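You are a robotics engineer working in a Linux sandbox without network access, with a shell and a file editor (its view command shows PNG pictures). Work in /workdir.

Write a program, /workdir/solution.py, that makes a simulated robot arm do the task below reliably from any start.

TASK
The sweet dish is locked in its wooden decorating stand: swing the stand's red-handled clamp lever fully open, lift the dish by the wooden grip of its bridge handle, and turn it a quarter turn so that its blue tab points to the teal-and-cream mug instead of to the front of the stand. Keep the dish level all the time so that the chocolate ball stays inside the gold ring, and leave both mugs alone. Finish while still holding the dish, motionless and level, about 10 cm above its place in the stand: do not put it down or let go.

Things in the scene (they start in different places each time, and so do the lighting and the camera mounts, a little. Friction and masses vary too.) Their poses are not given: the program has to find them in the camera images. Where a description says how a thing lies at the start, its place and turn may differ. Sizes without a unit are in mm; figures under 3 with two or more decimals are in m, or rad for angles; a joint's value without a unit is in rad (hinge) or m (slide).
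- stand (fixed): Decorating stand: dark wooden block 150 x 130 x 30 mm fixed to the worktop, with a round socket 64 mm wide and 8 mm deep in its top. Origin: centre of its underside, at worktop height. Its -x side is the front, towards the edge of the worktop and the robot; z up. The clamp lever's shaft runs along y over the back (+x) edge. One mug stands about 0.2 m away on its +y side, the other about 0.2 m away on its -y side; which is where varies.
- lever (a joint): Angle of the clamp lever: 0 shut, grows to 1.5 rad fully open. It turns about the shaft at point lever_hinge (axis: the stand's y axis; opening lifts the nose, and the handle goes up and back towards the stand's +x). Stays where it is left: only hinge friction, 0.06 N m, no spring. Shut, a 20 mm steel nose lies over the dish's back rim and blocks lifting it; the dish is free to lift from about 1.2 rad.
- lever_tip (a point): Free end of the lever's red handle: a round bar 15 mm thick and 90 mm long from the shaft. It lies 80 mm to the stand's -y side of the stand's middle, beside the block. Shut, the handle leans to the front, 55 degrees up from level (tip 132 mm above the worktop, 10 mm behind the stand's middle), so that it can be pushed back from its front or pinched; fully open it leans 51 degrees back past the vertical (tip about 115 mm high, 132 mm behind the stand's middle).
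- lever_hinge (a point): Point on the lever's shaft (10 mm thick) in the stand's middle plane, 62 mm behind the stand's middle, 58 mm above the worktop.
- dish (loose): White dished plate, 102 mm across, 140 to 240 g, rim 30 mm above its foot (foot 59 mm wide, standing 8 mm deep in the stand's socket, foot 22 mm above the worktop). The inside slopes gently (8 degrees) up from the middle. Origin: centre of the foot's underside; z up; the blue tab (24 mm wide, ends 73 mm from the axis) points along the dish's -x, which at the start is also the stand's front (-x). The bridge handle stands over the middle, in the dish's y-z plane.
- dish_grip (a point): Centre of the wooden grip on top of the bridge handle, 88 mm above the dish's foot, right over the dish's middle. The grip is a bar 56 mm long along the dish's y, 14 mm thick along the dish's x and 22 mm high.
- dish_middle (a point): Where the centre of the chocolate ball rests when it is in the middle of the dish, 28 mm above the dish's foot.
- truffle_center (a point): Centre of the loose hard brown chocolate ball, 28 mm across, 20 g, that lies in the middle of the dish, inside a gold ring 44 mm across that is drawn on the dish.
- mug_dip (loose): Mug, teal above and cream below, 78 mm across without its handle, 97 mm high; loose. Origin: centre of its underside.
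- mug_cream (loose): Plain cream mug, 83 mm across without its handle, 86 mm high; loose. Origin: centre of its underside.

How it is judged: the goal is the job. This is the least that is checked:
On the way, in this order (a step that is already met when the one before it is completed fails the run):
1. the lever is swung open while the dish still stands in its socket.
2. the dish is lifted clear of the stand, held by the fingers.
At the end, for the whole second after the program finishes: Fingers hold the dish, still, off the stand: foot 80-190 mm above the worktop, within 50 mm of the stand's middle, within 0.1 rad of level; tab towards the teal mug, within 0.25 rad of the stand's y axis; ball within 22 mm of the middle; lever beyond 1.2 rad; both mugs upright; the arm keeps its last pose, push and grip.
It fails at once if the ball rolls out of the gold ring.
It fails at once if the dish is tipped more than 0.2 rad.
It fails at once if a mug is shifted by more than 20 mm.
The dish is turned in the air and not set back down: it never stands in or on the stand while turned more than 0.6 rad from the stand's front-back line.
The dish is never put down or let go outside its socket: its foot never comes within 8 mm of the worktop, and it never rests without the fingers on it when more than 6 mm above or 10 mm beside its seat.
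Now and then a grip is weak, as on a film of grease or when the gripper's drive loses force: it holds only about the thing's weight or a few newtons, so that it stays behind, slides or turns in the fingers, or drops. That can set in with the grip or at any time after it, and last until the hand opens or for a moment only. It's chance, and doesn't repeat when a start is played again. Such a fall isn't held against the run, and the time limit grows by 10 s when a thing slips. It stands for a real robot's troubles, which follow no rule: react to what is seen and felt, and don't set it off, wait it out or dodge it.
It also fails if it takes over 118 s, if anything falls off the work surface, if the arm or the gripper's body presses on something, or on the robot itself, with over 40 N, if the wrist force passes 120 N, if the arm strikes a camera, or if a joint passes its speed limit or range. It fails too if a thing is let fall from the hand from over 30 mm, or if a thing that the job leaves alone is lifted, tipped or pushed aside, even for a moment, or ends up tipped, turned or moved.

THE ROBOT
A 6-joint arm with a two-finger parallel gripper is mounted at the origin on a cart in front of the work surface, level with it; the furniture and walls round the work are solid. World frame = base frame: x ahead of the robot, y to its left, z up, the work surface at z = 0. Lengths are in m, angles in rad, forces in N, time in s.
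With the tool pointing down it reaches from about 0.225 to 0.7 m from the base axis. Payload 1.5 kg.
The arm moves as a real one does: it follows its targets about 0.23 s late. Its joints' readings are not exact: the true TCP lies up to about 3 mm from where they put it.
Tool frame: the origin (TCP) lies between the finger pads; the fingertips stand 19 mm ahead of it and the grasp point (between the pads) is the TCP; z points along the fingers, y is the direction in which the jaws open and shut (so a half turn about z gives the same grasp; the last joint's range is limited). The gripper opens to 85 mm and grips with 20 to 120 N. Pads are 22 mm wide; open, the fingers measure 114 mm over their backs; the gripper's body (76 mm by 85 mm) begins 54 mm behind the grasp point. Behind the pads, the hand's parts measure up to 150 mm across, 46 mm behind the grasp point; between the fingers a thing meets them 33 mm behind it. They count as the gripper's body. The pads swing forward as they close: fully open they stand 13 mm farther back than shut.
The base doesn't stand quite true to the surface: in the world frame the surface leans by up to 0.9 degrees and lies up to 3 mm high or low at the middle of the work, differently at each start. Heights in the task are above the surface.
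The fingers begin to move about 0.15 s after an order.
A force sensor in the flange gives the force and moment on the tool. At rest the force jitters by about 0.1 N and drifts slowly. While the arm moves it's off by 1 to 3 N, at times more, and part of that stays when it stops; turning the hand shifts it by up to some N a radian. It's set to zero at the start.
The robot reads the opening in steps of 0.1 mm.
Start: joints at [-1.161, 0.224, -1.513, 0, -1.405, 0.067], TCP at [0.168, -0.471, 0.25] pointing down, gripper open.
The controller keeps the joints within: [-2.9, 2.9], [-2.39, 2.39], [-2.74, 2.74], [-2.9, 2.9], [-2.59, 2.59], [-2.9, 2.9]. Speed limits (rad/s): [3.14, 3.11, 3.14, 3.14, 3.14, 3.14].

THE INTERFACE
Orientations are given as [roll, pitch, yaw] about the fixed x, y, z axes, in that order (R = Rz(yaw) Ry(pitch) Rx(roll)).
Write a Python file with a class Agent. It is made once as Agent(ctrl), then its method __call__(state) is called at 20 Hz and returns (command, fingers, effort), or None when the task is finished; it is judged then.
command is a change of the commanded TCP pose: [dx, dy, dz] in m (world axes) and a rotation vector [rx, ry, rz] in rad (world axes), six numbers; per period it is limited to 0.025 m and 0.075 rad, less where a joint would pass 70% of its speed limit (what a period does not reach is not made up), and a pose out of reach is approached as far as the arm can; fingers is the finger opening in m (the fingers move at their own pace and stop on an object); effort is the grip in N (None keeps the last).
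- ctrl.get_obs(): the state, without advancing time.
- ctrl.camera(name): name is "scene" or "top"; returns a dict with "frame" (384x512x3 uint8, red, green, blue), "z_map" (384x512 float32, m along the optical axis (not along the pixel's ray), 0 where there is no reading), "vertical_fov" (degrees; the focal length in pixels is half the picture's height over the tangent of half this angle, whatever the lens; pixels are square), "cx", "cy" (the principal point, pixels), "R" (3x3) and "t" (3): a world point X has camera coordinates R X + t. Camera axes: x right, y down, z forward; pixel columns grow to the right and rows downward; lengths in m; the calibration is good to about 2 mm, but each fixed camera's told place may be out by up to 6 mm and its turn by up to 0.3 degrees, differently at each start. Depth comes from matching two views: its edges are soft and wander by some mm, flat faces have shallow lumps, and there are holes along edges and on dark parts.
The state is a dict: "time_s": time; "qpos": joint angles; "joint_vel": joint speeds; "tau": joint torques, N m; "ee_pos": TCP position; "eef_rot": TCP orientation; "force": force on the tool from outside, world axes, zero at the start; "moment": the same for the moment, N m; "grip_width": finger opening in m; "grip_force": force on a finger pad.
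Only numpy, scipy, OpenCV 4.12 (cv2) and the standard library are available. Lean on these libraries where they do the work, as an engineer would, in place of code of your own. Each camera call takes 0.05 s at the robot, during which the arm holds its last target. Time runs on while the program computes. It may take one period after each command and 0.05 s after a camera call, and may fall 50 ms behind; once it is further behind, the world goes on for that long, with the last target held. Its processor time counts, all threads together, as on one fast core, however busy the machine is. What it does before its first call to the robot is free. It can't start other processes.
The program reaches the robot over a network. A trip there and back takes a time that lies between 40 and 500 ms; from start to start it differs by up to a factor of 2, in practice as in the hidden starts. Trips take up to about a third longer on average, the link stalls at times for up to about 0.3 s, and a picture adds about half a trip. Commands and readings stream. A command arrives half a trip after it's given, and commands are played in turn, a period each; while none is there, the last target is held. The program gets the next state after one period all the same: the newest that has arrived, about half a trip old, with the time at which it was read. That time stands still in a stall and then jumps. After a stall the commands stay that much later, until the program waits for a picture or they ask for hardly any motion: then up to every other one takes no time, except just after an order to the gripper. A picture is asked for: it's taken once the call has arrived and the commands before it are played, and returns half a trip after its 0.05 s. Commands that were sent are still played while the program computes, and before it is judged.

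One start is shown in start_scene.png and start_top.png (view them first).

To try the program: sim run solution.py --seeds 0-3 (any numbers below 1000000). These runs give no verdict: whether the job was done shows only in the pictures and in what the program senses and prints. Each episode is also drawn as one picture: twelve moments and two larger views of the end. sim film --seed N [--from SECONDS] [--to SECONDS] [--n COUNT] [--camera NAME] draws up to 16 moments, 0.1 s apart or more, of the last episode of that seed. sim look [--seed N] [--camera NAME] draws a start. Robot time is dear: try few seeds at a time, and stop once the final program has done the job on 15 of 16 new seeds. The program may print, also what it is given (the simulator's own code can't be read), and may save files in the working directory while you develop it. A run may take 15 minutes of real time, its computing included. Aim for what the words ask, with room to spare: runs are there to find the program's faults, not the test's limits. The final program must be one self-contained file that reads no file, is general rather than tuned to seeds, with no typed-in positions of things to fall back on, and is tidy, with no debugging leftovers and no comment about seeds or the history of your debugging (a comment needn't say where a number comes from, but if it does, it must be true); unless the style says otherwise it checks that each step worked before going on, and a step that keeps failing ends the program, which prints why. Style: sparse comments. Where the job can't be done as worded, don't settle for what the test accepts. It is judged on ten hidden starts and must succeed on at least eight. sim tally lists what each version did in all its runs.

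View /workdir/start_scene.png

View /workdir/start_top.png

```bash
cd /workdir; ls -la; sim --help; sim run --help; sim film --help; sim look --help; nproc
```

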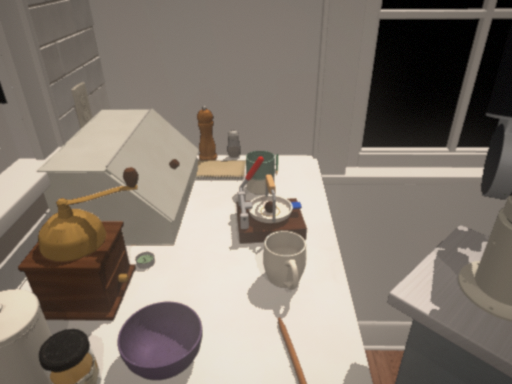

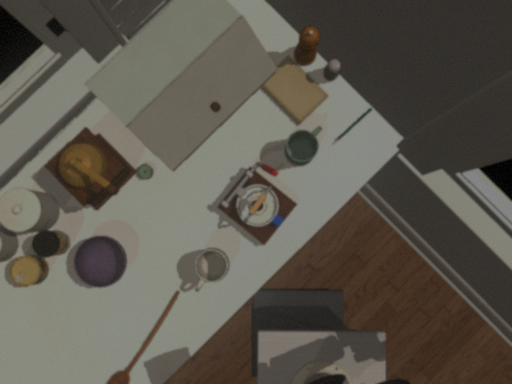

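```text
total 520
drwxr-xr-x  3 agent agent   4096 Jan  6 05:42 .
drwxr-xr-x 23 root  root    4096 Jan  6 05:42 ..
drwxr-xr-x  2 agent agent   4096 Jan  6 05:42 pics
-rw-r--r--  1 agent agent 233322 Jan  1  1970 start_scene.png
-rw-r--r--  1 agent agent 284599 Jan  1  1970 start_top.png
usage: sim [-h] {run,look,film,tally} ...

positional arguments:
  {run,look,film,tally}

options:
  -h, --help            show this help message and exit
usage: sim run [-h] [--seeds SEEDS] [--film] program

positional arguments:
  program

options:
  -h, --help     show this help message and exit
  --seeds SEEDS
  --film
usage: sim film [-h] [--seed SEED] [--from START] [--to STOP] [--n N]
                [--camera CAMERA]

options:
  -h, --help       show this help message and exit
  --seed SEED
  --from START
  --to STOP
  --n N
  --camera CAMERA
usage: sim look [-h] [--seed SEED] [--camera CAMERA]

options:
  -h, --help       show this help message and exit
  --seed SEED
  --camera CAMERA
4
```

```bash
cd /workdir; mkdir -p data; cat > probe.py <<'E'
import numpy as np, pickle, time
class Agent:
    def __init__(s, ctrl): s.c=ctrl
    def __call__(s, st):
        d={'st':st}
        for n in ('top','scene'):
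            d[n]=[s.c.camera(n) for _ in range(2)]
        print(st, s.c.get_obs()['time_s'])
        for n in ('top','scene'):
            c=d[n][0]; print(n,{k:v for k,v in c.items() if k not in('frame','z_map')}, -np.array(c['R']).T@c['t'])
        pickle.dump(d,open('/workdir/data/p_%d.pkl'%(abs(d['top'][0]['t'][0])*1e7),'wb'))
        return None
E
time sim run probe.py --seeds 0-5; ls -lt data pics
```

```text
seed 0: ran (4.03 s)
  peaks (forces smoothed over 0.04 s; joint_speed as a share of its limit): {'wrist_N': 0.03, 'joint_speed': 0.0}
  printed:
    {'time_s': 0.0, 'qpos': array([-1.16140147e+00,  2.24352575e-01, -1.51386512e+00,  1.16227252e-04,
           -1.40460050e+00,  6.65859511e-02]), 'joint_vel': array([ 0.00147997, -0.00074918, -0.00315227, -0.00114569, -0.0017358 ,
            0.00028485]), 'tau': array([-6.57501814e-02, -1.80288780e+01,  1.27037725e+01, -6.02054670e-01,
           -1.29447563e-03,  6.99031960e-03]), 'ee_pos': array([ 0.16797095, -0.470682  ,  0.24972205]), 'eef_rot': array([-3.14155985e+00,  1.23045092e-03, -1.22800670e+00]), 'force': array([0., 0., 0.]), 'moment': array([-3.56565550e-05, -5.01699120e-04,  3.03483015e-04]), 'grip_force': 0.0, 'grip_width': 0.085358} 2.5333
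    top {'vertical_fov': 37.070978029694174, 'cx': 257.1246833231594, 'cy': 194.0548168009267, 'R': array([[ 0.00268588, -0.99997328, -0.00679826],
           [-0.99818497, -0.00227195, -0.06017969],
           [ 0.06016264,  0.00694756, -0.99816441]]), 't': array([0.19513865, 0.4841772 , 1.39242423])} [0.39900237 0.18655951 1.42033254]
    scene {'vertical_fov': 51.6954926140576, 'cx': 256.2934545226658, 'cy': 195.31545088723902, 'R': array([[-0.73834848, -0.67379503, -0.02901332],
           [-0.3109772 ,  0.37831332, -0.87187855],
           [ 0.59844356, -0.63472772, -0.48886196]]), 't': array([0.4422593 , 0.16751703, 0.75798058])} [-0.07497313  0.71572948  0.52943379]
seed 1: ran (4.42 s)
  peaks (forces smoothed over 0.04 s; joint_speed as a share of its limit): {'wrist_N': 0.02, 'joint_speed': 0.0}
  printed:
    {'time_s': 0.0, 'qpos': array([-1.16140959e+00,  2.24360476e-01, -1.51387332e+00,  1.03742125e-04,
           -1.40459740e+00,  6.66030834e-02]), 'joint_vel': array([-6.00878812e-04,  7.54256777e-04, -2.77023312e-03, -7.44771128e-05,
            4.08996828e-03,  2.29551259e-03]), 'tau': array([ 2.22560708e-01, -2.50683508e+01,  1.26969725e+01, -5.69940431e-01,
            1.09687817e-02,  1.64101058e-02]), 'ee_pos': array([ 0.16796304, -0.47068289,  0.24971524]), 'eef_rot': array([-3.14157302e+00,  1.24261099e-03, -1.22802989e+00]), 'force': array([0., 0., 0.]), 'moment': array([0.00581498, 0.00387643, 0.00219115]), 'grip_force': 0.0, 'grip_width': 0.085358} 2.8667
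    top {'vertical_fov': 37.070978029694174, 'cx': 257.1246833231594, 'cy': 194.0548168009267, 'R': array([[-0.01922793, -0.999791  ,  0.00694531],
           [-0.9995405 ,  0.01905938, -0.02356947],
           [ 0.02343217, -0.00739531, -0.99969808]]), 't': array([0.18702813, 0.44549225, 1.40489279])} [0.41596402 0.18888786 1.41366967]
    scene {'vertical_fov': 51.6954926140576, 'cx': 256.2934545226658, 'cy': 195.31545088723902, 'R': array([[-0.70593872, -0.70825812,  0.00457819],
           [-0.35230281,  0.34552691, -0.86976657],
           [ 0.61443735, -0.61561481, -0.49344215]]), 't': array([0.48395619, 0.18780752, 0.74896657])} [-0.0523845   0.73894826  0.53070474]
seed 2: ran (4.56 s)
  peaks (forces smoothed over 0.04 s; joint_speed as a share of its limit): {'wrist_N': 0.01, 'joint_speed': 0.0}
  printed:
    {'time_s': 0.0, 'qpos': array([-1.16138254e+00,  2.24358440e-01, -1.51387024e+00,  1.16784818e-04,
           -1.40460595e+00,  6.66085516e-02]), 'joint_vel': array([-0.00118868, -0.00135695,  0.00181115,  0.00088107,  0.00134636,
           -0.00268099]), 'tau': array([-1.28735017e-01, -2.49706267e+01,  1.27059195e+01, -6.09377583e-01,
            1.74545355e-03, -1.26203673e-02]), 'ee_pos': array([ 0.16797861, -0.47067554,  0.24971695]), 'eef_rot': array([-3.14156042e+00,  1.24689350e-03, -1.22801047e+00]), 'force': array([0., 0., 0.]), 'moment': array([-8.92665110e-05,  8.44789272e-04,  6.37050058e-04]), 'grip_force': 0.0, 'grip_width': 0.085358} 3.0167
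    top {'vertical_fov': 37.070978029694174, 'cx': 257.1246833231594, 'cy': 194.0548168009267, 'R': array([[-0.02939841, -0.99945456, -0.01504408],
           [-0.99772655,  0.03025402, -0.06021985],
           [ 0.06064214,  0.01323951, -0.99807176]]), 't': array([0.19798606, 0.46179149, 1.41296318])} [0.38087699 0.16520008 1.44102618]
    scene {'vertical_fov': 51.6954926140576, 'cx': 256.2934545226658, 'cy': 195.31545088723902, 'R': array([[-0.7161369 , -0.69791829, -0.00761527],
           [-0.34158605,  0.35997596, -0.86817986],
           [ 0.60865992, -0.61913437, -0.49619122]]), 't': array([0.44444856, 0.17897843, 0.75674957])} [-0.08118058  0.71429051  0.53426257]
seed 3: ran (3.17 s)
  peaks (forces smoothed over 0.04 s; joint_speed as a share of its limit): {'wrist_N': 0.03, 'joint_speed': 0.0}
  printed:
    {'time_s': 0.0, 'qpos': array([-1.16138212e+00,  2.24363042e-01, -1.51387397e+00,  1.19193383e-04,
           -1.40458628e+00,  6.65996029e-02]), 'joint_vel': array([-1.23578008e-03,  1.43450423e-03, -2.80770571e-06,  1.33488140e-03,
           -6.01959500e-04, -1.66950410e-03]), 'tau': array([-2.70181094e-01, -1.82860501e+01,  1.69520508e+01, -6.05928671e-01,
           -1.09008997e-02, -2.45968661e-03]), 'ee_pos': array([ 0.16798114, -0.47067912,  0.24971298]), 'eef_rot': array([-3.14155729e+00,  1.23573344e-03, -1.22800149e+00]), 'force': array([0., 0., 0.]), 'moment': array([-0.00457781,  0.00071701,  0.00348978]), 'grip_force': 0.0, 'grip_width': 0.085358} 1.7333
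    top {'vertical_fov': 37.070978029694174, 'cx': 257.1246833231594, 'cy': 194.0548168009267, 'R': array([[-0.01244058, -0.99989429, -0.00752663],
           [-0.99820427,  0.01285995, -0.05850514],
           [ 0.05859574,  0.00678527, -0.99825873]]), 't': array([0.18905753, 0.45950494, 1.40743651])} [0.37856199 0.1735785  1.43329216]
    scene {'vertical_fov': 51.6954926140576, 'cx': 256.2934545226658, 'cy': 195.31545088723902, 'R': array([[-0.70211122, -0.71202858,  0.00742555],
           [-0.34566464,  0.33169601, -0.87777771],
           [ 0.62253979, -0.61886433, -0.47901059]]), 't': array([0.46046324, 0.19363843, 0.75231749])} [-0.07811721  0.72921636  0.52692035]
seed 4: ran (3.25 s)
  peaks (forces smoothed over 0.04 s; joint_speed as a share of its limit): {'wrist_N': 0.02, 'joint_speed': 0.0}
  printed:
    {'time_s': 0.0, 'qpos': array([-1.16140602e+00,  2.24362567e-01, -1.51387018e+00,  1.15354592e-04,
           -1.40459494e+00,  6.65991348e-02]), 'joint_vel': array([ 1.54102528e-05,  7.72814067e-04, -9.28274328e-04, -1.28698027e-03,
           -1.07899878e-03,  9.73473562e-04]), 'tau': array([ 1.79784750e-01, -2.51821719e+01,  1.69719564e+01, -5.70751160e-01,
           -2.87369733e-02, -9.54886437e-03]), 'ee_pos': array([ 0.16796845, -0.47068256,  0.24971498]), 'eef_rot': array([-3.14156136e+00,  1.23986336e-03, -1.22802429e+00]), 'force': array([0., 0., 0.]), 'moment': array([ 0.00081207, -0.00151884,  0.00710741]), 'grip_force': 0.0, 'grip_width': 0.085358} 1.8083
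    top {'vertical_fov': 37.070978029694174, 'cx': 257.1246833231594, 'cy': 194.0548168009267, 'R': array([[-0.03285975, -0.99941538,  0.00944091],
           [-0.99801371,  0.03230275, -0.05408481],
           [ 0.05374822, -0.01119937, -0.99849171]]), 't': array([0.18978741, 0.4825155 , 1.3909468 ])} [0.41303254 0.18966761 1.41315385]
    scene {'vertical_fov': 51.6954926140576, 'cx': 256.2934545226658, 'cy': 195.31545088723902, 'R': array([[-0.71917855, -0.69465547,  0.01536205],
           [-0.35955472,  0.35314712, -0.86371727],
           [ 0.59456086, -0.62669043, -0.50374248]]), 't': array([0.46583345, 0.19346184, 0.77949124])} [-0.05887744  0.74377296  0.55260303]
seed 5: ran (3.59 s)
  peaks (forces smoothed over 0.04 s; joint_speed as a share of its limit): {'wrist_N': 0.02, 'joint_speed': 0.0}
  printed:
    {'time_s': 0.0, 'qpos': array([-1.16138917e+00,  2.24349619e-01, -1.51387457e+00,  1.05515687e-04,
           -1.40459750e+00,  6.65910304e-02]), 'joint_vel': array([ 0.00056859,  0.00301054, -0.00120186, -0.0024582 ,  0.00037459,
           -0.00062202]), 'tau': array([-1.14759218e-01, -2.49239938e+01,  1.26982968e+01, -5.91250292e-01,
           -1.17812884e-02,  8.17420866e-03]), 'ee_pos': array([ 0.16797297, -0.47067893,  0.24972005]), 'eef_rot': array([-3.14157063e+00,  1.23323580e-03, -1.22799770e+00]), 'force': array([0., 0., 0.]), 'moment': array([-0.00684011, -0.00240574, -0.00058356]), 'grip_force': 0.0, 'grip_width': 0.085358} 2.1333
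    top {'vertical_fov': 37.070978029694174, 'cx': 257.1246833231594, 'cy': 194.0548168009267, 'R': array([[-0.01987546, -0.9997489 , -0.01034905],
           [-0.99746275,  0.02053562, -0.06816417],
           [ 0.06835957,  0.008968  , -0.99762044]]), 't': array([0.1898768 , 0.46910119, 1.40818858])} [0.37542168 0.16756721 1.43877864]
    scene {'vertical_fov': 51.6954926140576, 'cx': 256.2934545226658, 'cy': 195.31545088723902, 'R': array([[-0.7075475 , -0.70639789, -0.01945637],
           [-0.31326349,  0.338215  , -0.88739878],
           [ 0.63343706, -0.62178182, -0.46059185]]), 't': array([0.48559795, 0.19833097, 0.74794458])} [-0.06806235  0.7410052   0.52994382]
6 run
data:
total 32280
-rw-r--r-- 1 agent agent 5507043 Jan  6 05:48 p_1898767.pkl
-rw-r--r-- 1 agent agent 5507043 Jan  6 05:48 p_1897874.pkl
-rw-r--r-- 1 agent agent 5507043 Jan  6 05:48 p_1870281.pkl
-rw-r--r-- 1 agent agent 5507043 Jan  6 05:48 p_1979860.pkl
-rw-r--r-- 1 agent agent 5507043 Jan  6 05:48 p_1951386.pkl
-rw-r--r-- 1 agent agent 5507043 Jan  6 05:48 p_1890575.pkl

pics:
total 0

real	0m20.468s
user	0m0.029s
sys	0m0.012s
```

```bash
cd /workdir/data; mv p_1951386.pkl s0.pkl; mv p_1870281.pkl s1.pkl; mv p_1979860.pkl s2.pkl; mv p_1890575.pkl s3.pkl; mv p_1897874.pkl s4.pkl; mv p_1898767.pkl s5.pkl; cd ..; cat > v.py <<'E'
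import pickle,cv2,numpy as np
D=[pickle.load(open(f'data/s{i}.pkl','rb')) for i in range(6)]
for n in('top','scene'):
    im=[d[n][0]['frame'][...,::-1] for d in D]
    cv2.imwrite(f'pics/{n}.png',np.vstack([np.hstack(im[:3]),np.hstack(im[3:])]))
d=D[0]; rows=[]
for n,(u,v) in (('top',(256,205)),('scene',(270,205))):
    c=d[n][0]; f=192/np.tan(np.radians(c['vertical_fov']/2)); vv,uu=np.mgrid[:384,:512]; z=c['z_map']
    P=(np.stack([(uu-c['cx'])/f*z,(vv-c['cy'])/f*z,z],-1)-c['t'])@c['R']
    h=cv2.applyColorMap(np.clip((P[...,2]+.02)/.17*255,0,255).astype(np.uint8),cv2.COLORMAP_TURBO); h[z==0]=0
    rows.append(np.hstack([cv2.resize(x[v-60:v+60,u-60:u+60],None,fx=6,fy=6,interpolation=cv2.INTER_CUBIC) for x in (c['frame'][...,::-1],h)]))
cv2.imwrite('pics/z.png',np.vstack(rows))
E
python3 v.py
```

View /workdir/pics/top.png

View /workdir/pics/scene.png

View /workdir/pics/z.png

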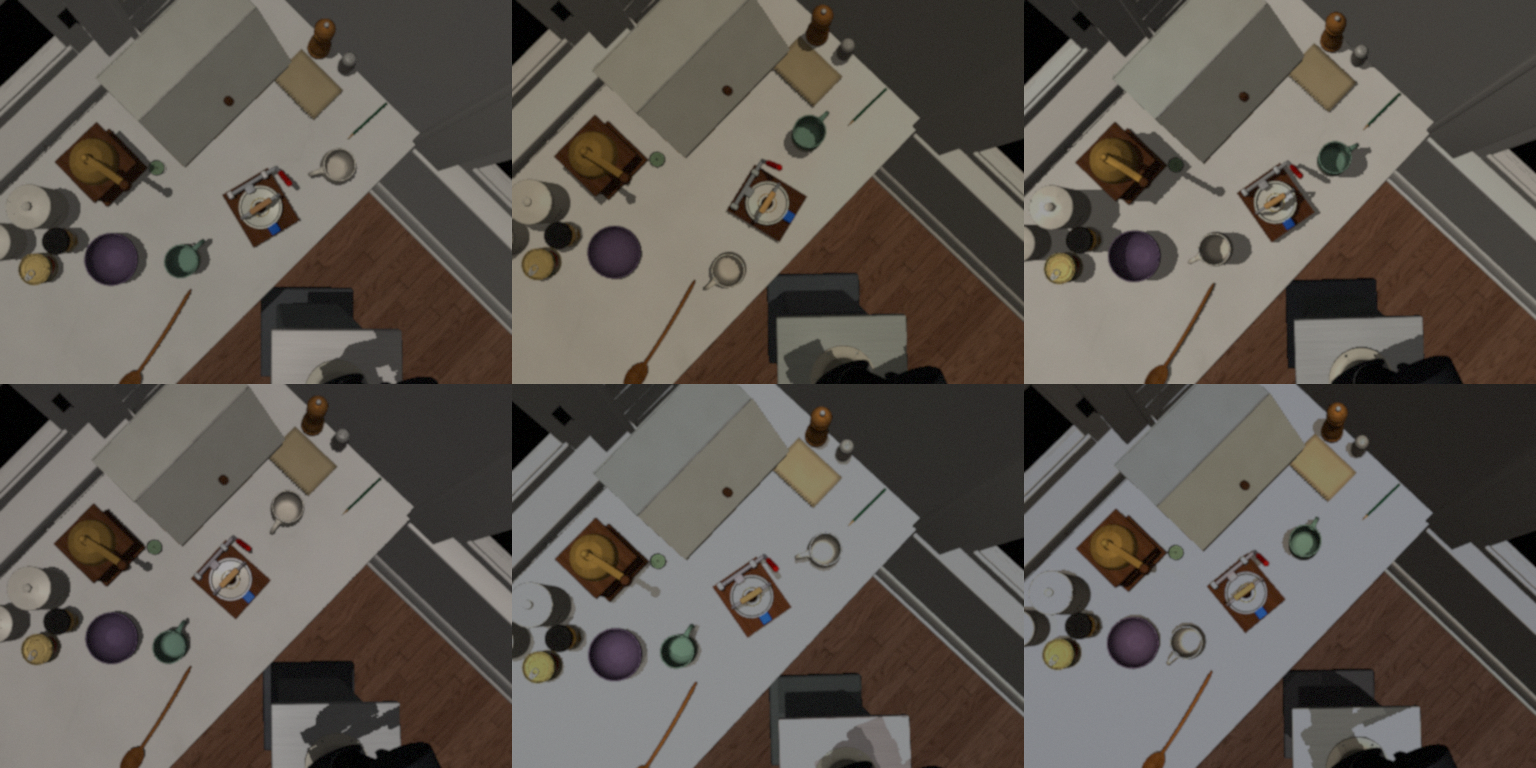

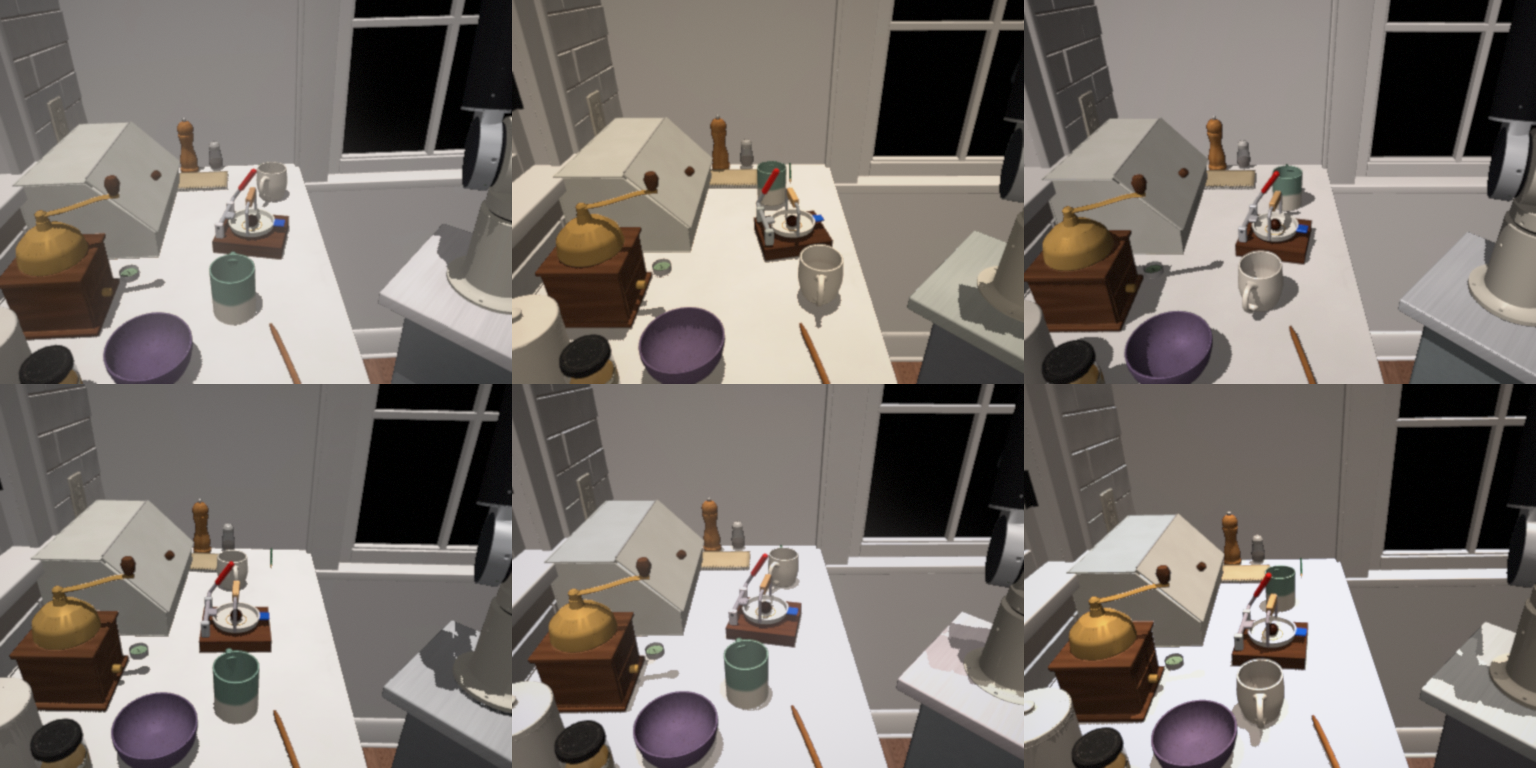

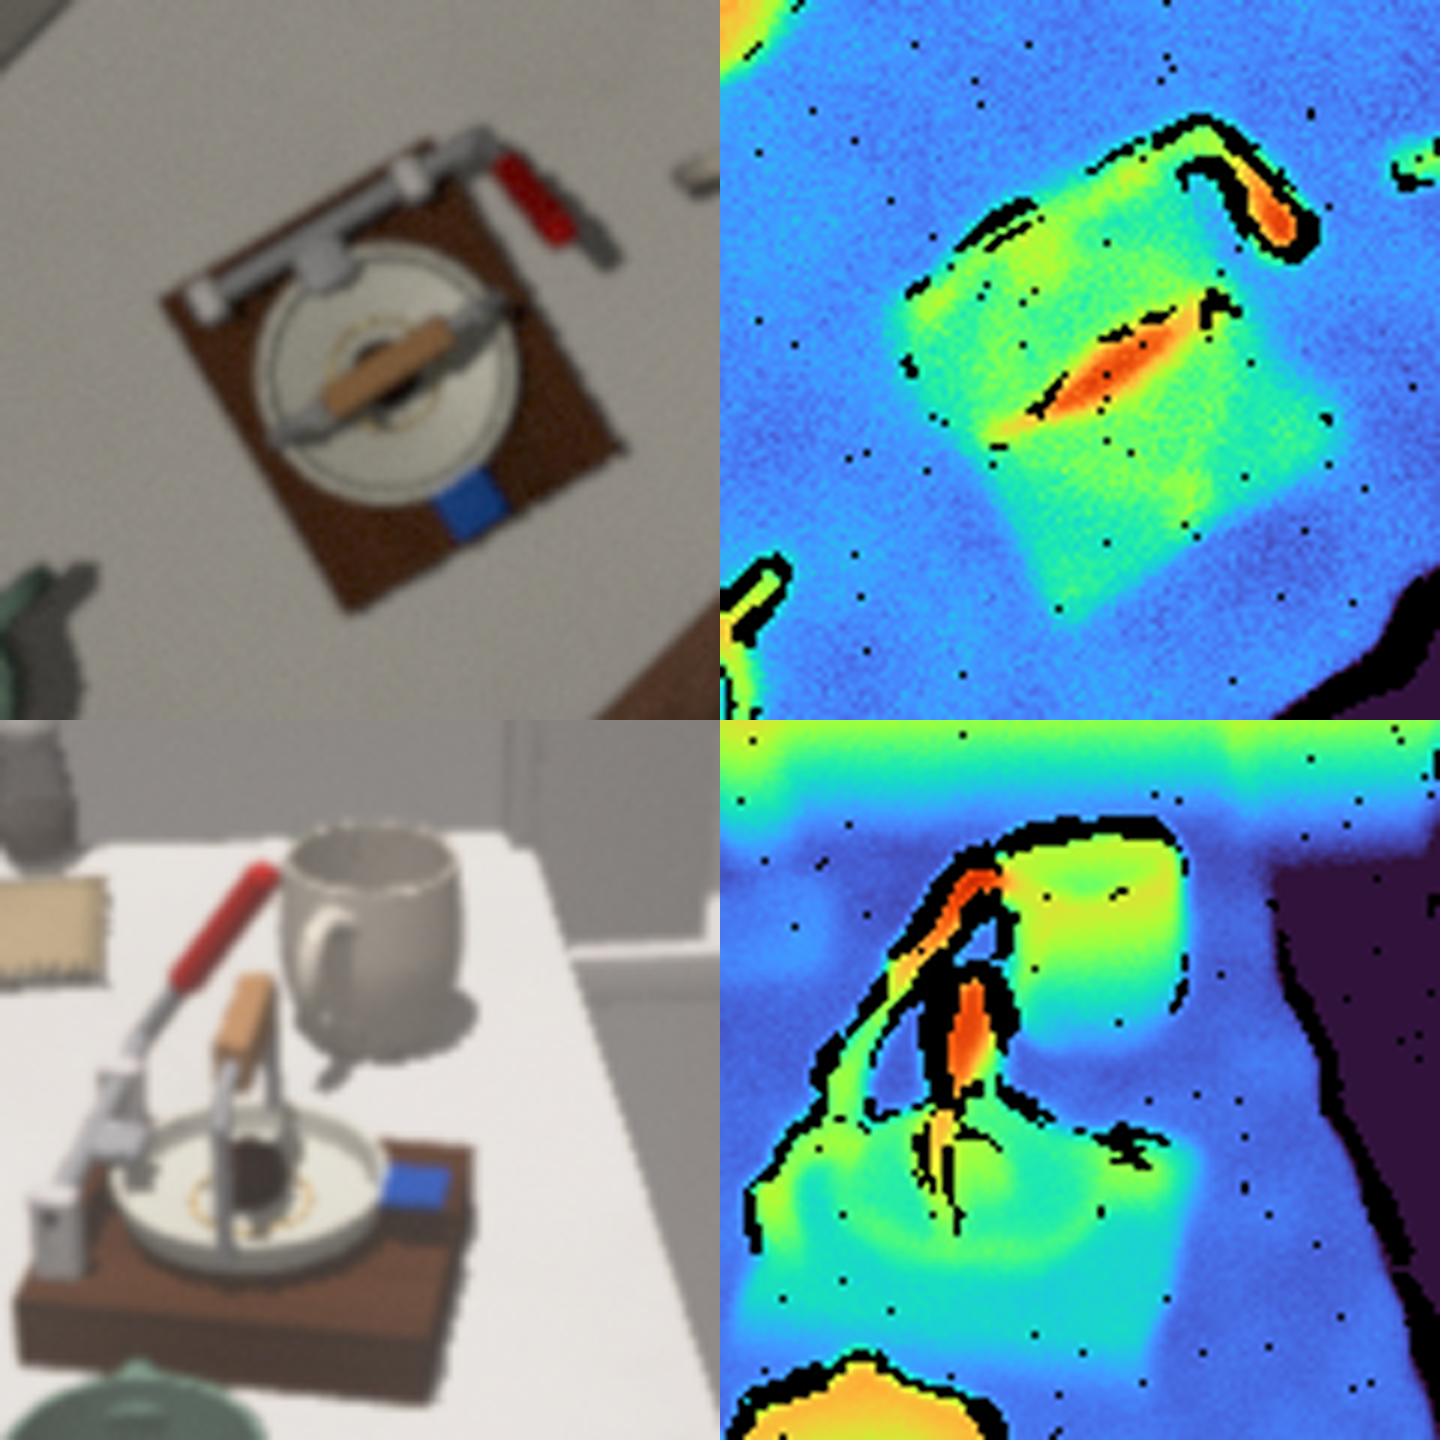

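```bash
cd /workdir; cat > v2.py <<'E'
import pickle,cv2,numpy as np
np.set_printoptions(precision=4,suppress=True,linewidth=200)
D=[pickle.load(open(f'data/s{i}.pkl','rb')) for i in range(6)]
def cloud(c):
    f=192/np.tan(np.radians(c['vertical_fov']/2)); vv,uu=np.mgrid[:384,:512]; z=c['z_map']
    P=(np.stack([(uu-c['cx'])/f*z,(vv-c['cy'])/f*z,z],-1)-c['t'])@c['R']; P[z==0]=np.nan; return P
def proj(c,X):
    f=192/np.tan(np.radians(c['vertical_fov']/2)); p=X@c['R'].T+c['t']; return p[...,:2]/p[...,2:]*f+[c['cx'],c['cy']]
rows=[];rows2=[]
for d in D:
    row=[]
    for n in('top','scene'):
        c=d[n][0];P=cloud(c); hsv=cv2.cvtColor(c['frame'],cv2.COLOR_RGB2HSV)
        b=(abs(hsv[...,0].astype(int)-110)<10)&(hsv[...,1]>130)&(hsv[...,2]>60)
        tab=np.nanmedian(P[b],0)
        Q=P[(np.linalg.norm(P[...,:2]-tab[:2],axis=-1)<.3)&(abs(P[...,2])<.025)]
        A=np.c_[Q[:,:2]-tab[:2],np.ones(len(Q))];k=np.ones(len(Q),bool)
        for t in(.01,.006,.005,.005): w=np.linalg.lstsq(A[k],Q[k,2],rcond=None)[0];k=abs(A@w-Q[:,2])<t
        print(n,b.sum(),tab,w,np.std((A@w-Q[:,2])[k]), np.nanstd((cloud(d[n][1])-P)[b],0))
        u,v=proj(c,tab+[.045,.045,.03]).astype(int)
        cr=c['frame'][v-50:v+50,u-50:u+50]
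        h=hsv[v-50:v+50,u-50:u+50]
        row+=[cr[...,::-1],cv2.applyColorMap(h[...,1],cv2.COLORMAP_TURBO)]
    rows.append(np.vstack(row))
    P=cloud(d['top'][0])
    rows2.append(cv2.applyColorMap(np.clip(np.nan_to_num(P[...,2])/.25*255,0,255).astype(np.uint8),cv2.COLORMAP_TURBO))
cv2.imwrite('pics/z.png',cv2.resize(np.hstack(rows),None,fx=3,fy=3,interpolation=cv2.INTER_NEAREST))
cv2.imwrite('pics/h.png',np.vstack([np.hstack(rows2[:3]),np.hstack(rows2[3:])]))
E
python3 v2.py
```

View /workdir/pics/z.png

View /workdir/pics/h.png

```text
top 85 [0.3981 0.1555 0.0519] [0.0017 0.0115 0.0095] 0.002599687737116595 [0.     0.0001 0.0047]
scene 53 [0.3874 0.1563 0.0538] [-0.0035  0.0125  0.0022] 0.0018486363516125861 [0.0024 0.0029 0.0025]
top 76 [0.3933 0.1323 0.0394] [-0.0112  0.0034 -0.0089] 0.002602761007341317 [0.0001 0.0002 0.0058]
scene 40 [0.4043 0.1228 0.0412] [-0.0106  0.0014 -0.0068] 0.0018488620088627852 [0.0022 0.003  0.0024]
top 80 [0.3942 0.1668 0.0556] [0.0044 0.0146 0.0098] 0.0026310463725313423 [0.     0.     0.0051]
scene 74 [0.3887 0.1712 0.0393] [ 0.0054  0.0144 -0.0067] 0.0018517910273599394 [0.0032 0.0038 0.0034]
top 71 [0.4143 0.2055 0.0472] [ 0.02    0.0031 -0.0007] 0.002625038578105294 [0.0001 0.0001 0.0034]
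scene 58 [0.4174 0.2153 0.0469] [ 0.0171  0.0021 -0.0019] 0.0018894512873301112 [0.0025 0.0026 0.0024]
top 80 [0.3918 0.1872 0.0521] [-0.0117 -0.0007  0.0077] 0.0026162554571395676 [0.0001 0.     0.0042]
scene 59 [0.397  0.1857 0.0552] [-0.0104 -0.0013  0.0049] 0.001958952702619547 [0.0017 0.0021 0.0019]
top 85 [0.3881 0.232  0.0429] [ 0.0008  0.0183 -0.0023] 0.0026385703295833626 [0.     0.0002 0.0047]
scene 77 [0.3925 0.2335 0.0505] [0.0001 0.0125 0.0015] 0.0018586993990937723 [0.0028 0.0032 0.003 ]
```

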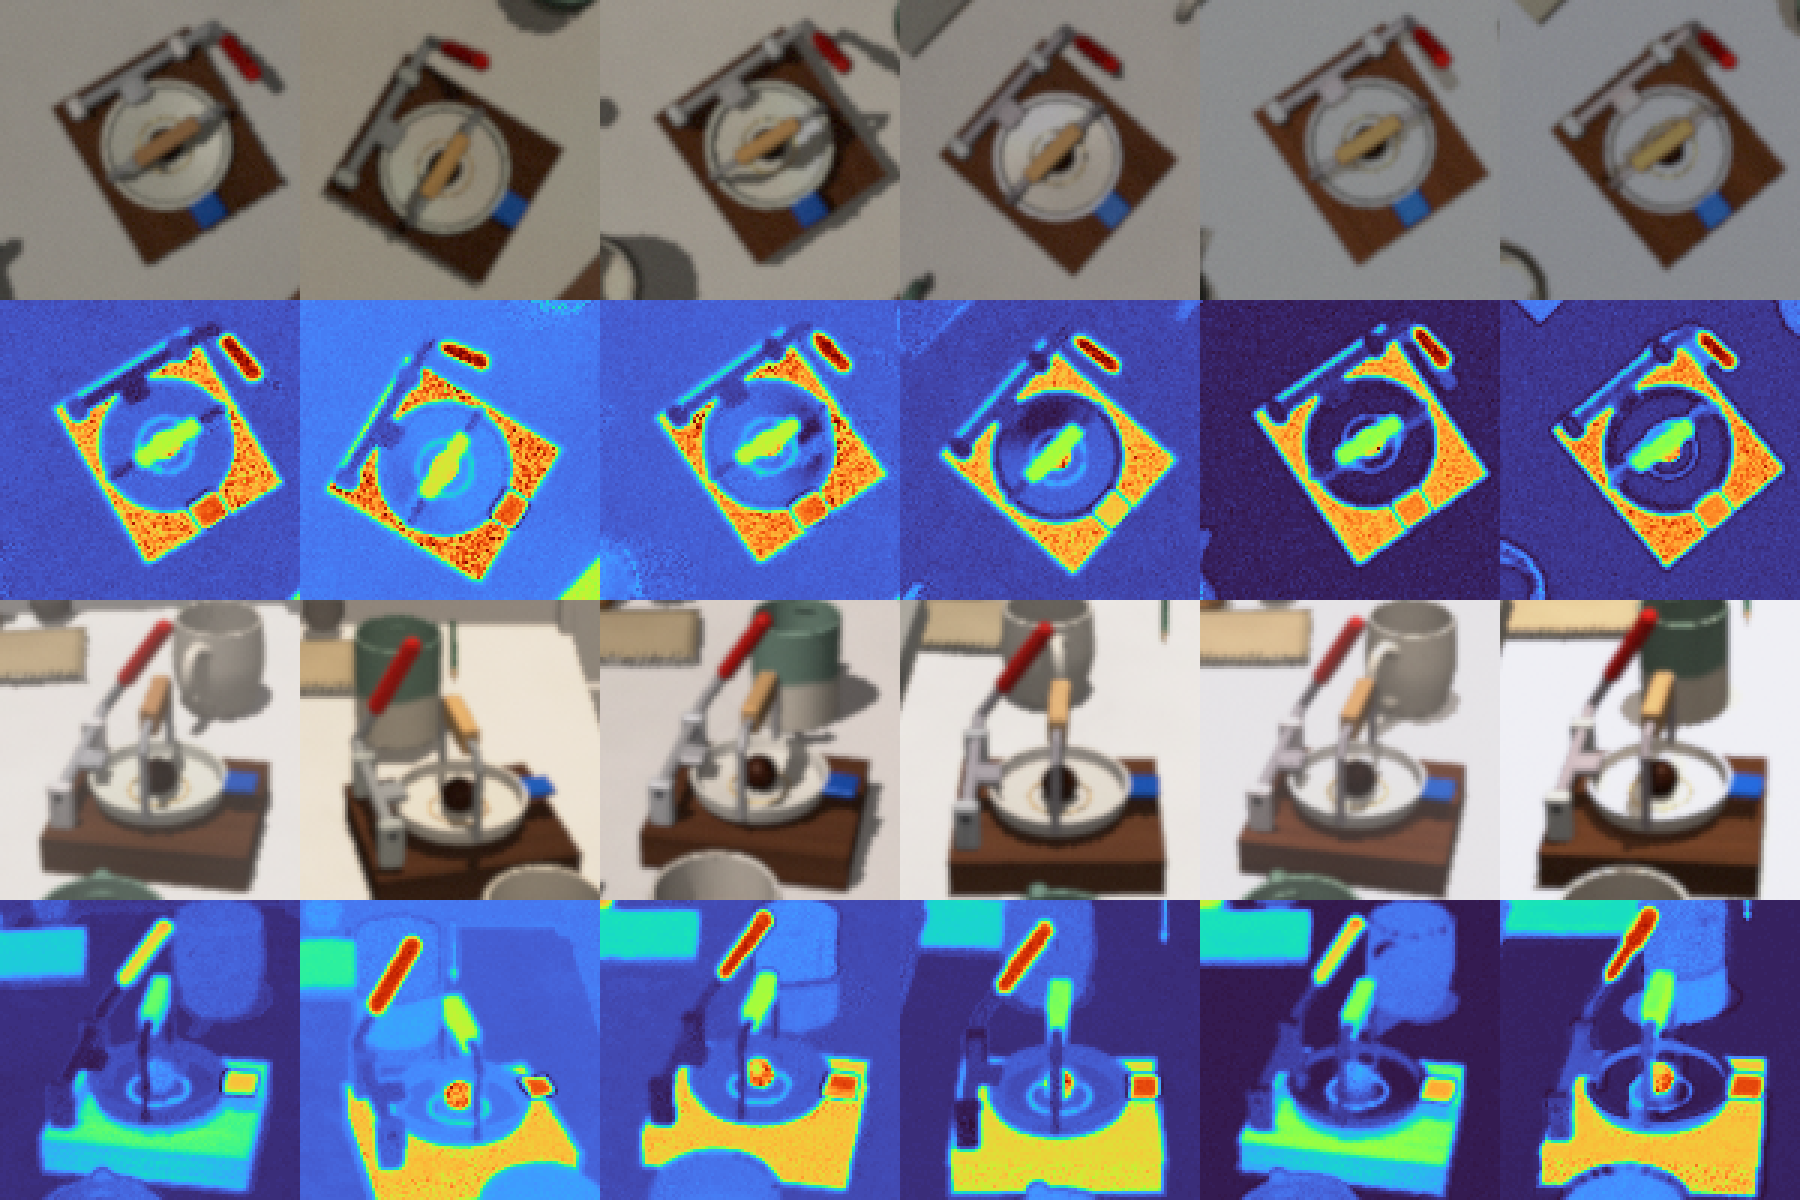

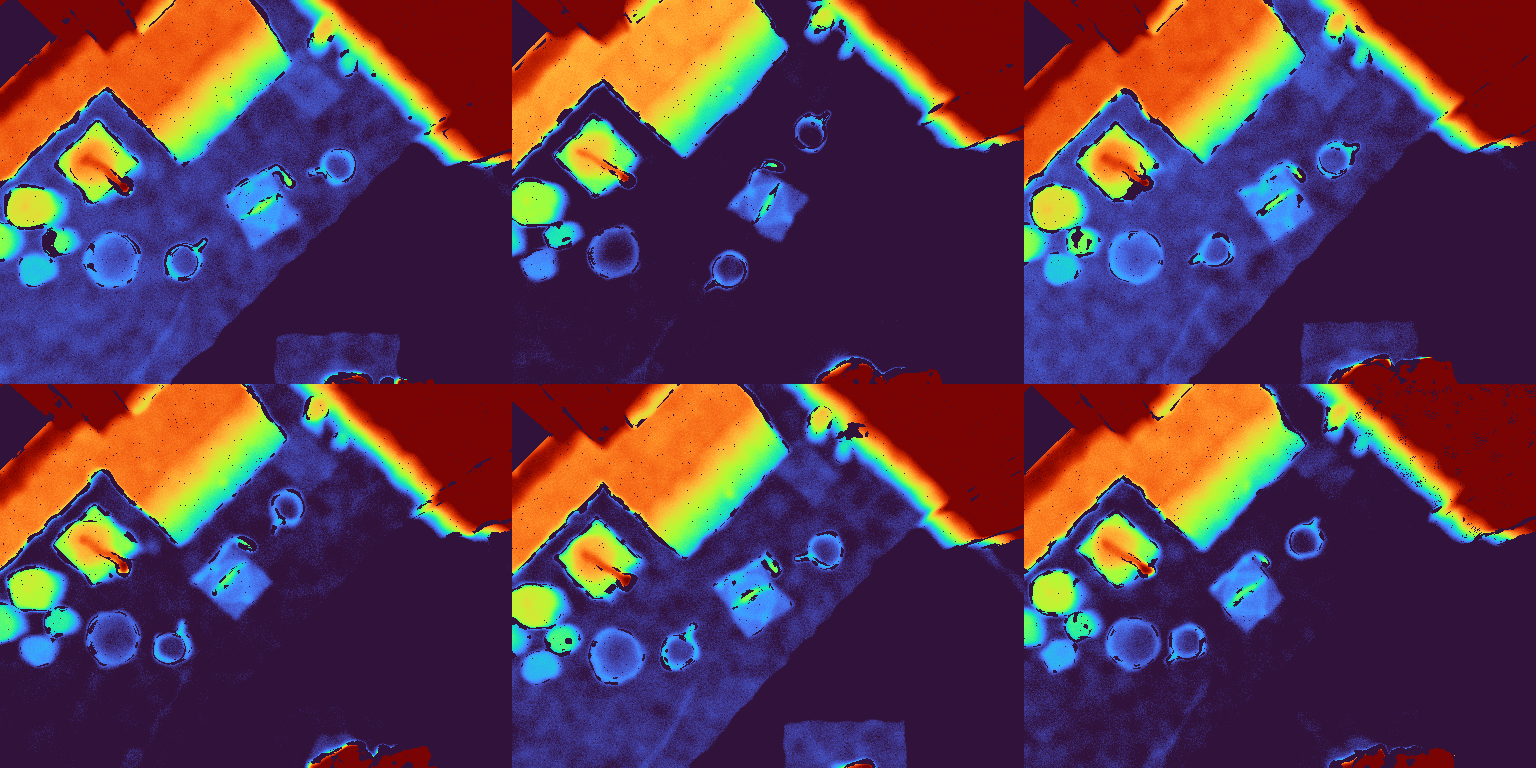

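```bash
cd /workdir; cat > base.py <<'E'
import cv2
import numpy as np
from scipy import ndimage, optimize
from scipy.spatial.transform import Rotation

DT = 0.05
BLOCK = np.array([0.075, 0.065, 0.030])  # half length, half width, height
SEAT = 0.022
HINGE = np.array([0.062, -0.080, 0.058])
HANDLE_SHUT = np.radians(55)
HANDLE_RADIUS = 0.0075
RIM_RADIUS, RIM_HEIGHT = 0.051, 0.030
TAB = np.array([-0.062, 0.0, 0.029])
GRIP = np.array([0.0, 0.0, 0.088])


class Failure(Exception):
    pass


def rot_z(angle):
    return Rotation.from_euler("z", angle).as_matrix()


class Frame:
    def __init__(self, origin, axes):
        self.origin, self.axes = np.array(origin, float), axes

    def world(self, points):
        return np.asarray(points) @ self.axes.T + self.origin

    def local(self, points):
        return (np.asarray(points) - self.origin) @ self.axes


class View:
    def __init__(self, shot):
        self.rgb, self.depth = shot["frame"].astype(np.float32), shot["z_map"]
        self.R, self.t = np.array(shot["R"]), np.array(shot["t"])
        self.eye = -self.t @ self.R
        self.centre = np.array([shot["cx"], shot["cy"]])
        self.focal = len(self.rgb) / 2 / np.tan(np.radians(shot["vertical_fov"]) / 2)
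        self.hue, self.sat, self.val = cv2.split(cv2.cvtColor(self.rgb, cv2.COLOR_RGB2HSV))

    def colour(self, hue, spread, sat, val=25):
        return (abs((self.hue - hue + 180) % 360 - 180) < spread) & (self.sat > sat) & (self.val > val)

    def project(self, points):
        p = points @ self.R.T + self.t
        return p[..., :2] / p[..., 2:] * self.focal + self.centre

    def sample(self, image, points):
        uv = self.project(points)
        return ndimage.map_coordinates(image, [uv[..., 1], uv[..., 0]], order=1, output=float)

    def rays(self, mask):
        uv = np.argwhere(mask)[:, ::-1]
        return np.c_[(uv - self.centre) / self.focal, np.ones(len(uv))] @ self.R

    def cloud(self, mask):
        mask = mask & (self.depth > 0)
        return self.eye + self.rays(mask) * self.depth[mask][:, None]

    def on_level(self, mask, frame, height):
        rays, eye = self.rays(mask) @ frame.axes, frame.local(self.eye)
        return eye + rays * ((height - eye[2]) / rays[:, 2:])


def blobs(mask, least):
    _, labels, stats, _ = cv2.connectedComponentsWithStats(mask.astype(np.uint8))
    areas = stats[1:, cv2.CC_STAT_AREA]
    return [labels == i + 1 for i in np.argsort(-areas) if areas[i] >= least]


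def handle_point(angle, reach):
    a = HANDLE_SHUT + np.asarray(angle)
    return HINGE + np.asarray(reach)[..., None] * np.stack([-np.cos(a), 0 * a, np.sin(a)], -1)


def worktop_normal(view, near):
    sparse = np.zeros(view.depth.shape, bool)
    sparse[::3, ::3] = True
    p = view.cloud(sparse)
    p = p[(np.linalg.norm(p[:, :2] - near[:2], axis=1) < 0.35) & (abs(p[:, 2]) < 0.025)]
    design, keep = np.c_[p[:, :2], np.ones(len(p))], np.ones(len(p), bool)
    for band in (0.01, 0.006, 0.005, 0.005):
        plane = np.linalg.lstsq(design[keep], p[keep, 2], rcond=None)[0]
        keep = abs(design @ plane - p[:, 2]) < band
    return np.r_[-plane[:2], 1.0]


def maximise(score, steps):
    simplex = np.vstack([np.zeros(len(steps)), np.eye(len(steps))])
    fit = optimize.minimize(lambda x: -score(x * steps), simplex[0], method="Nelder-Mead",
                            options={"initial_simplex": simplex, "xatol": 0.02, "fatol": 1e-3})
    return fit.x * steps, -fit.fun


def circle(radius, height):
    a = np.linspace(0, 2 * np.pi, 72, endpoint=False)
    return np.c_[radius * np.cos(a), radius * np.sin(a), np.full(len(a), height)]


def block_outline(margin):
    s, one = np.linspace(-0.9, 0.9, 30), np.ones(30)
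    x, y, z = BLOCK
    return np.vstack([np.c_[-(x + margin) * one, y * s, z * one],
                      np.c_[x * s, (y + margin) * one, z * one],
                      np.c_[x * s, -(y + margin) * one, z * one]])


def find_stand(top, scene):
    level = Frame(np.zeros(3), np.eye(3))
    tab, handle = TAB + [0, 0, SEAT], handle_point(0.0, 0.065)
    tabs = [top.on_level(b, level, tab[2]).mean(0) for b in blobs(top.colour(220, 20, 0.45), 25)]
    reds = [top.on_level(b, level, handle[2]).mean(0) for b in blobs(top.colour(0, 9, 0.65, 40), 25)]
    span = handle - tab
    pairs = [(t, r) for t in tabs for r in reds if abs(np.linalg.norm(r - t) - np.linalg.norm(span)) < 0.02]
    best, stand = 0.2, None
    for t, r in pairs:
        normal = worktop_normal(top, t) + worktop_normal(scene, t)
        lean = Rotation.from_rotvec(np.cross([0, 0, 1], normal / np.linalg.norm(normal))).as_matrix()
        axes = lean @ rot_z(np.arctan2(*(r - t)[1::-1]) - np.arctan2(span[1], span[0]))
        rough = Frame((t - axes @ tab) * [1, 1, 0], axes)

        def moved(x):
            return Frame(rough.world([x[0], x[1], 0]), rough.axes @ rot_z(x[2]))

        wood = np.vstack([block_outline(-0.003), circle(RIM_RADIUS + 0.004, SEAT + RIM_HEIGHT)])
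        white = np.vstack([block_outline(0.002), circle(RIM_RADIUS - 0.001, SEAT + RIM_HEIGHT)])
        x, contrast = maximise(lambda x: np.mean(top.sample(top.sat, moved(x).world(wood))
                                                 - top.sample(top.sat, moved(x).world(white))), [0.002, 0.002, 0.02])
        print(x, contrast)
        if contrast > best:
            best, stand = contrast, moved(x)
    return stand
E
cat > v3.py <<'E'
from base import *
import pickle,time
np.set_printoptions(precision=4,suppress=True,linewidth=200)
for i in range(6):
  d=pickle.load(open(f'data/s{i}.pkl','rb'))
  for k in range(2):
    top,sc=View(d['top'][k]),View(d['scene'][k])
    t=time.time();S=find_stand(top,sc)
    print(i,S.origin,np.arctan2(S.axes[1,0],S.axes[0,0]),time.time()-t)
    for v in (top,sc):
        out=[]
        for m,p in ((v.colour(220,20,.4),TAB+[0,0,SEAT]),(v.colour(0,9,.5,40),handle_point(0,.065)),(v.colour(35,14,.35,70),np.array([0,0,.12 if v is top else .11]))):
            c=[v.on_level(b,S,p[2]).mean(0)-p for b in blobs(m,20)]
            out.append(min(c,key=np.linalg.norm)[:2]*1000)
        print('   ',np.round(out,1).tolist())
E
python3 v3.py
```

```text
[ 0.0009  0.0003 -0.0153] 0.391694654526928
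0 [0.452  0.1889 0.    ] 0.5367456291261474 0.01932048797607422
    [[-0.7, -1.1], [1.5, 0.2], [-0.6, 2.3]]
    [[-8.9, 0.3], [-7.2, -2.6], [-6.5, -10.8]]
[ 0.0006  0.0008 -0.0094] 0.3960396694146353
0 [0.4518 0.1891 0.    ] 0.5408154084201611 0.017894268035888672
    [[-0.6, -1.4], [1.0, -0.3], [-0.5, 1.9]]
    [[-8.8, 0.1], [-7.5, -2.9], [-6.6, -11.0]]
[ 0.0012 -0.0012 -0.0312] 0.3589649852613654
1 [ 0.4271  0.1869 -0.    ] 0.9931526824524733 0.017637968063354492
    [[-1.1, -0.6], [5.9, -1.2], [-1.2, -1.2]]
    [[-0.1, -2.8], [3.4, -8.5], [-2.4, -9.8]]
[ 0.0008 -0.0011 -0.0176] 0.3515194221232106
1 [ 0.4269  0.1866 -0.    ] 1.0033682318851191 0.017161846160888672
    [[-0.9, 0.0], [4.7, -1.7], [-0.9, -1.2]]
    [[0.2, -2.4], [2.8, -8.9], [-2.2, -9.8]]
[ 0.0005 -0.0037 -0.0042] 0.3669323627954889
2 [ 0.448   0.1993 -0.    ] 0.5791927681236185 0.0181734561920166
    [[-0.4, 3.5], [4.1, 1.8], [-0.0, 2.2]]
    [[-5.2, 23.8], [-3.8, 13.4], [-6.0, 10.4]]
[ 0.0007 -0.0039  0.0016] 0.3664582085305637
2 [ 0.4483  0.1994 -0.    ] 0.5849789991280748 0.01936817169189453
    [[-0.6, 4.1], [3.5, 1.7], [-0.4, 2.3]]
    [[-5.4, 24.3], [-4.4, 13.4], [-6.2, 10.6]]
[ 0.001  -0.0017  0.0059] 0.3803006759361164
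3 [0.4607 0.2497 0.    ] 0.8235196035884453 0.020467519760131836
    [[-1.3, 2.7], [0.2, 0.5], [-1.9, -0.2]]
    [[6.2, 10.3], [6.5, 5.7], [5.4, -7.0]]
[ 0.001  -0.0016  0.0046] 0.37991101250944015
3 [0.4606 0.2496 0.    ] 0.8207960508336317 0.01635265350341797
    [[-1.2, 2.5], [0.5, 0.6], [-2.1, 0.2]]
    [[6.2, 10.1], [6.5, 5.7], [5.4, -7.0]]
[ 0.0004 -0.0033 -0.0182] 0.4504897637087672
4 [ 0.4449  0.2186 -0.    ] 0.5709651120022581 0.018275737762451172
    [[-0.3, 2.0], [4.7, 0.8], [-1.2, 0.0]]
    [[3.5, -5.9], [11.9, -18.8], [5.2, -21.6]]
[ 0.0004 -0.0033 -0.0169] 0.446893391168311
4 [ 0.4449  0.2186 -0.    ] 0.5722357367771578 0.01669597625732422
    [[-0.3, 2.2], [4.4, 0.8], [-1.1, -0.2]]
    [[3.8, -5.7], [11.8, -19.3], [5.2, -21.5]]
[ 0.0006 -0.0041 -0.0187] 0.42362837974421763
5 [ 0.4391  0.2686 -0.    ] 0.6641479379432979 0.018486499786376953
    [[-0.8, 2.9], [5.8, 1.7], [-1.5, 0.3]]
    [[3.6, 1.1], [9.9, -13.4], [4.5, -14.2]]
[ 0.0007 -0.0042 -0.0146] 0.4240814238580709
5 [ 0.4391  0.2687 -0.    ] 0.6700965816003625 0.01723170280456543
    [[-0.9, 3.2], [5.3, 1.7], [-1.6, 0.3]]
    [[3.6, 1.4], [9.2, -14.2], [4.3, -14.0]]
```

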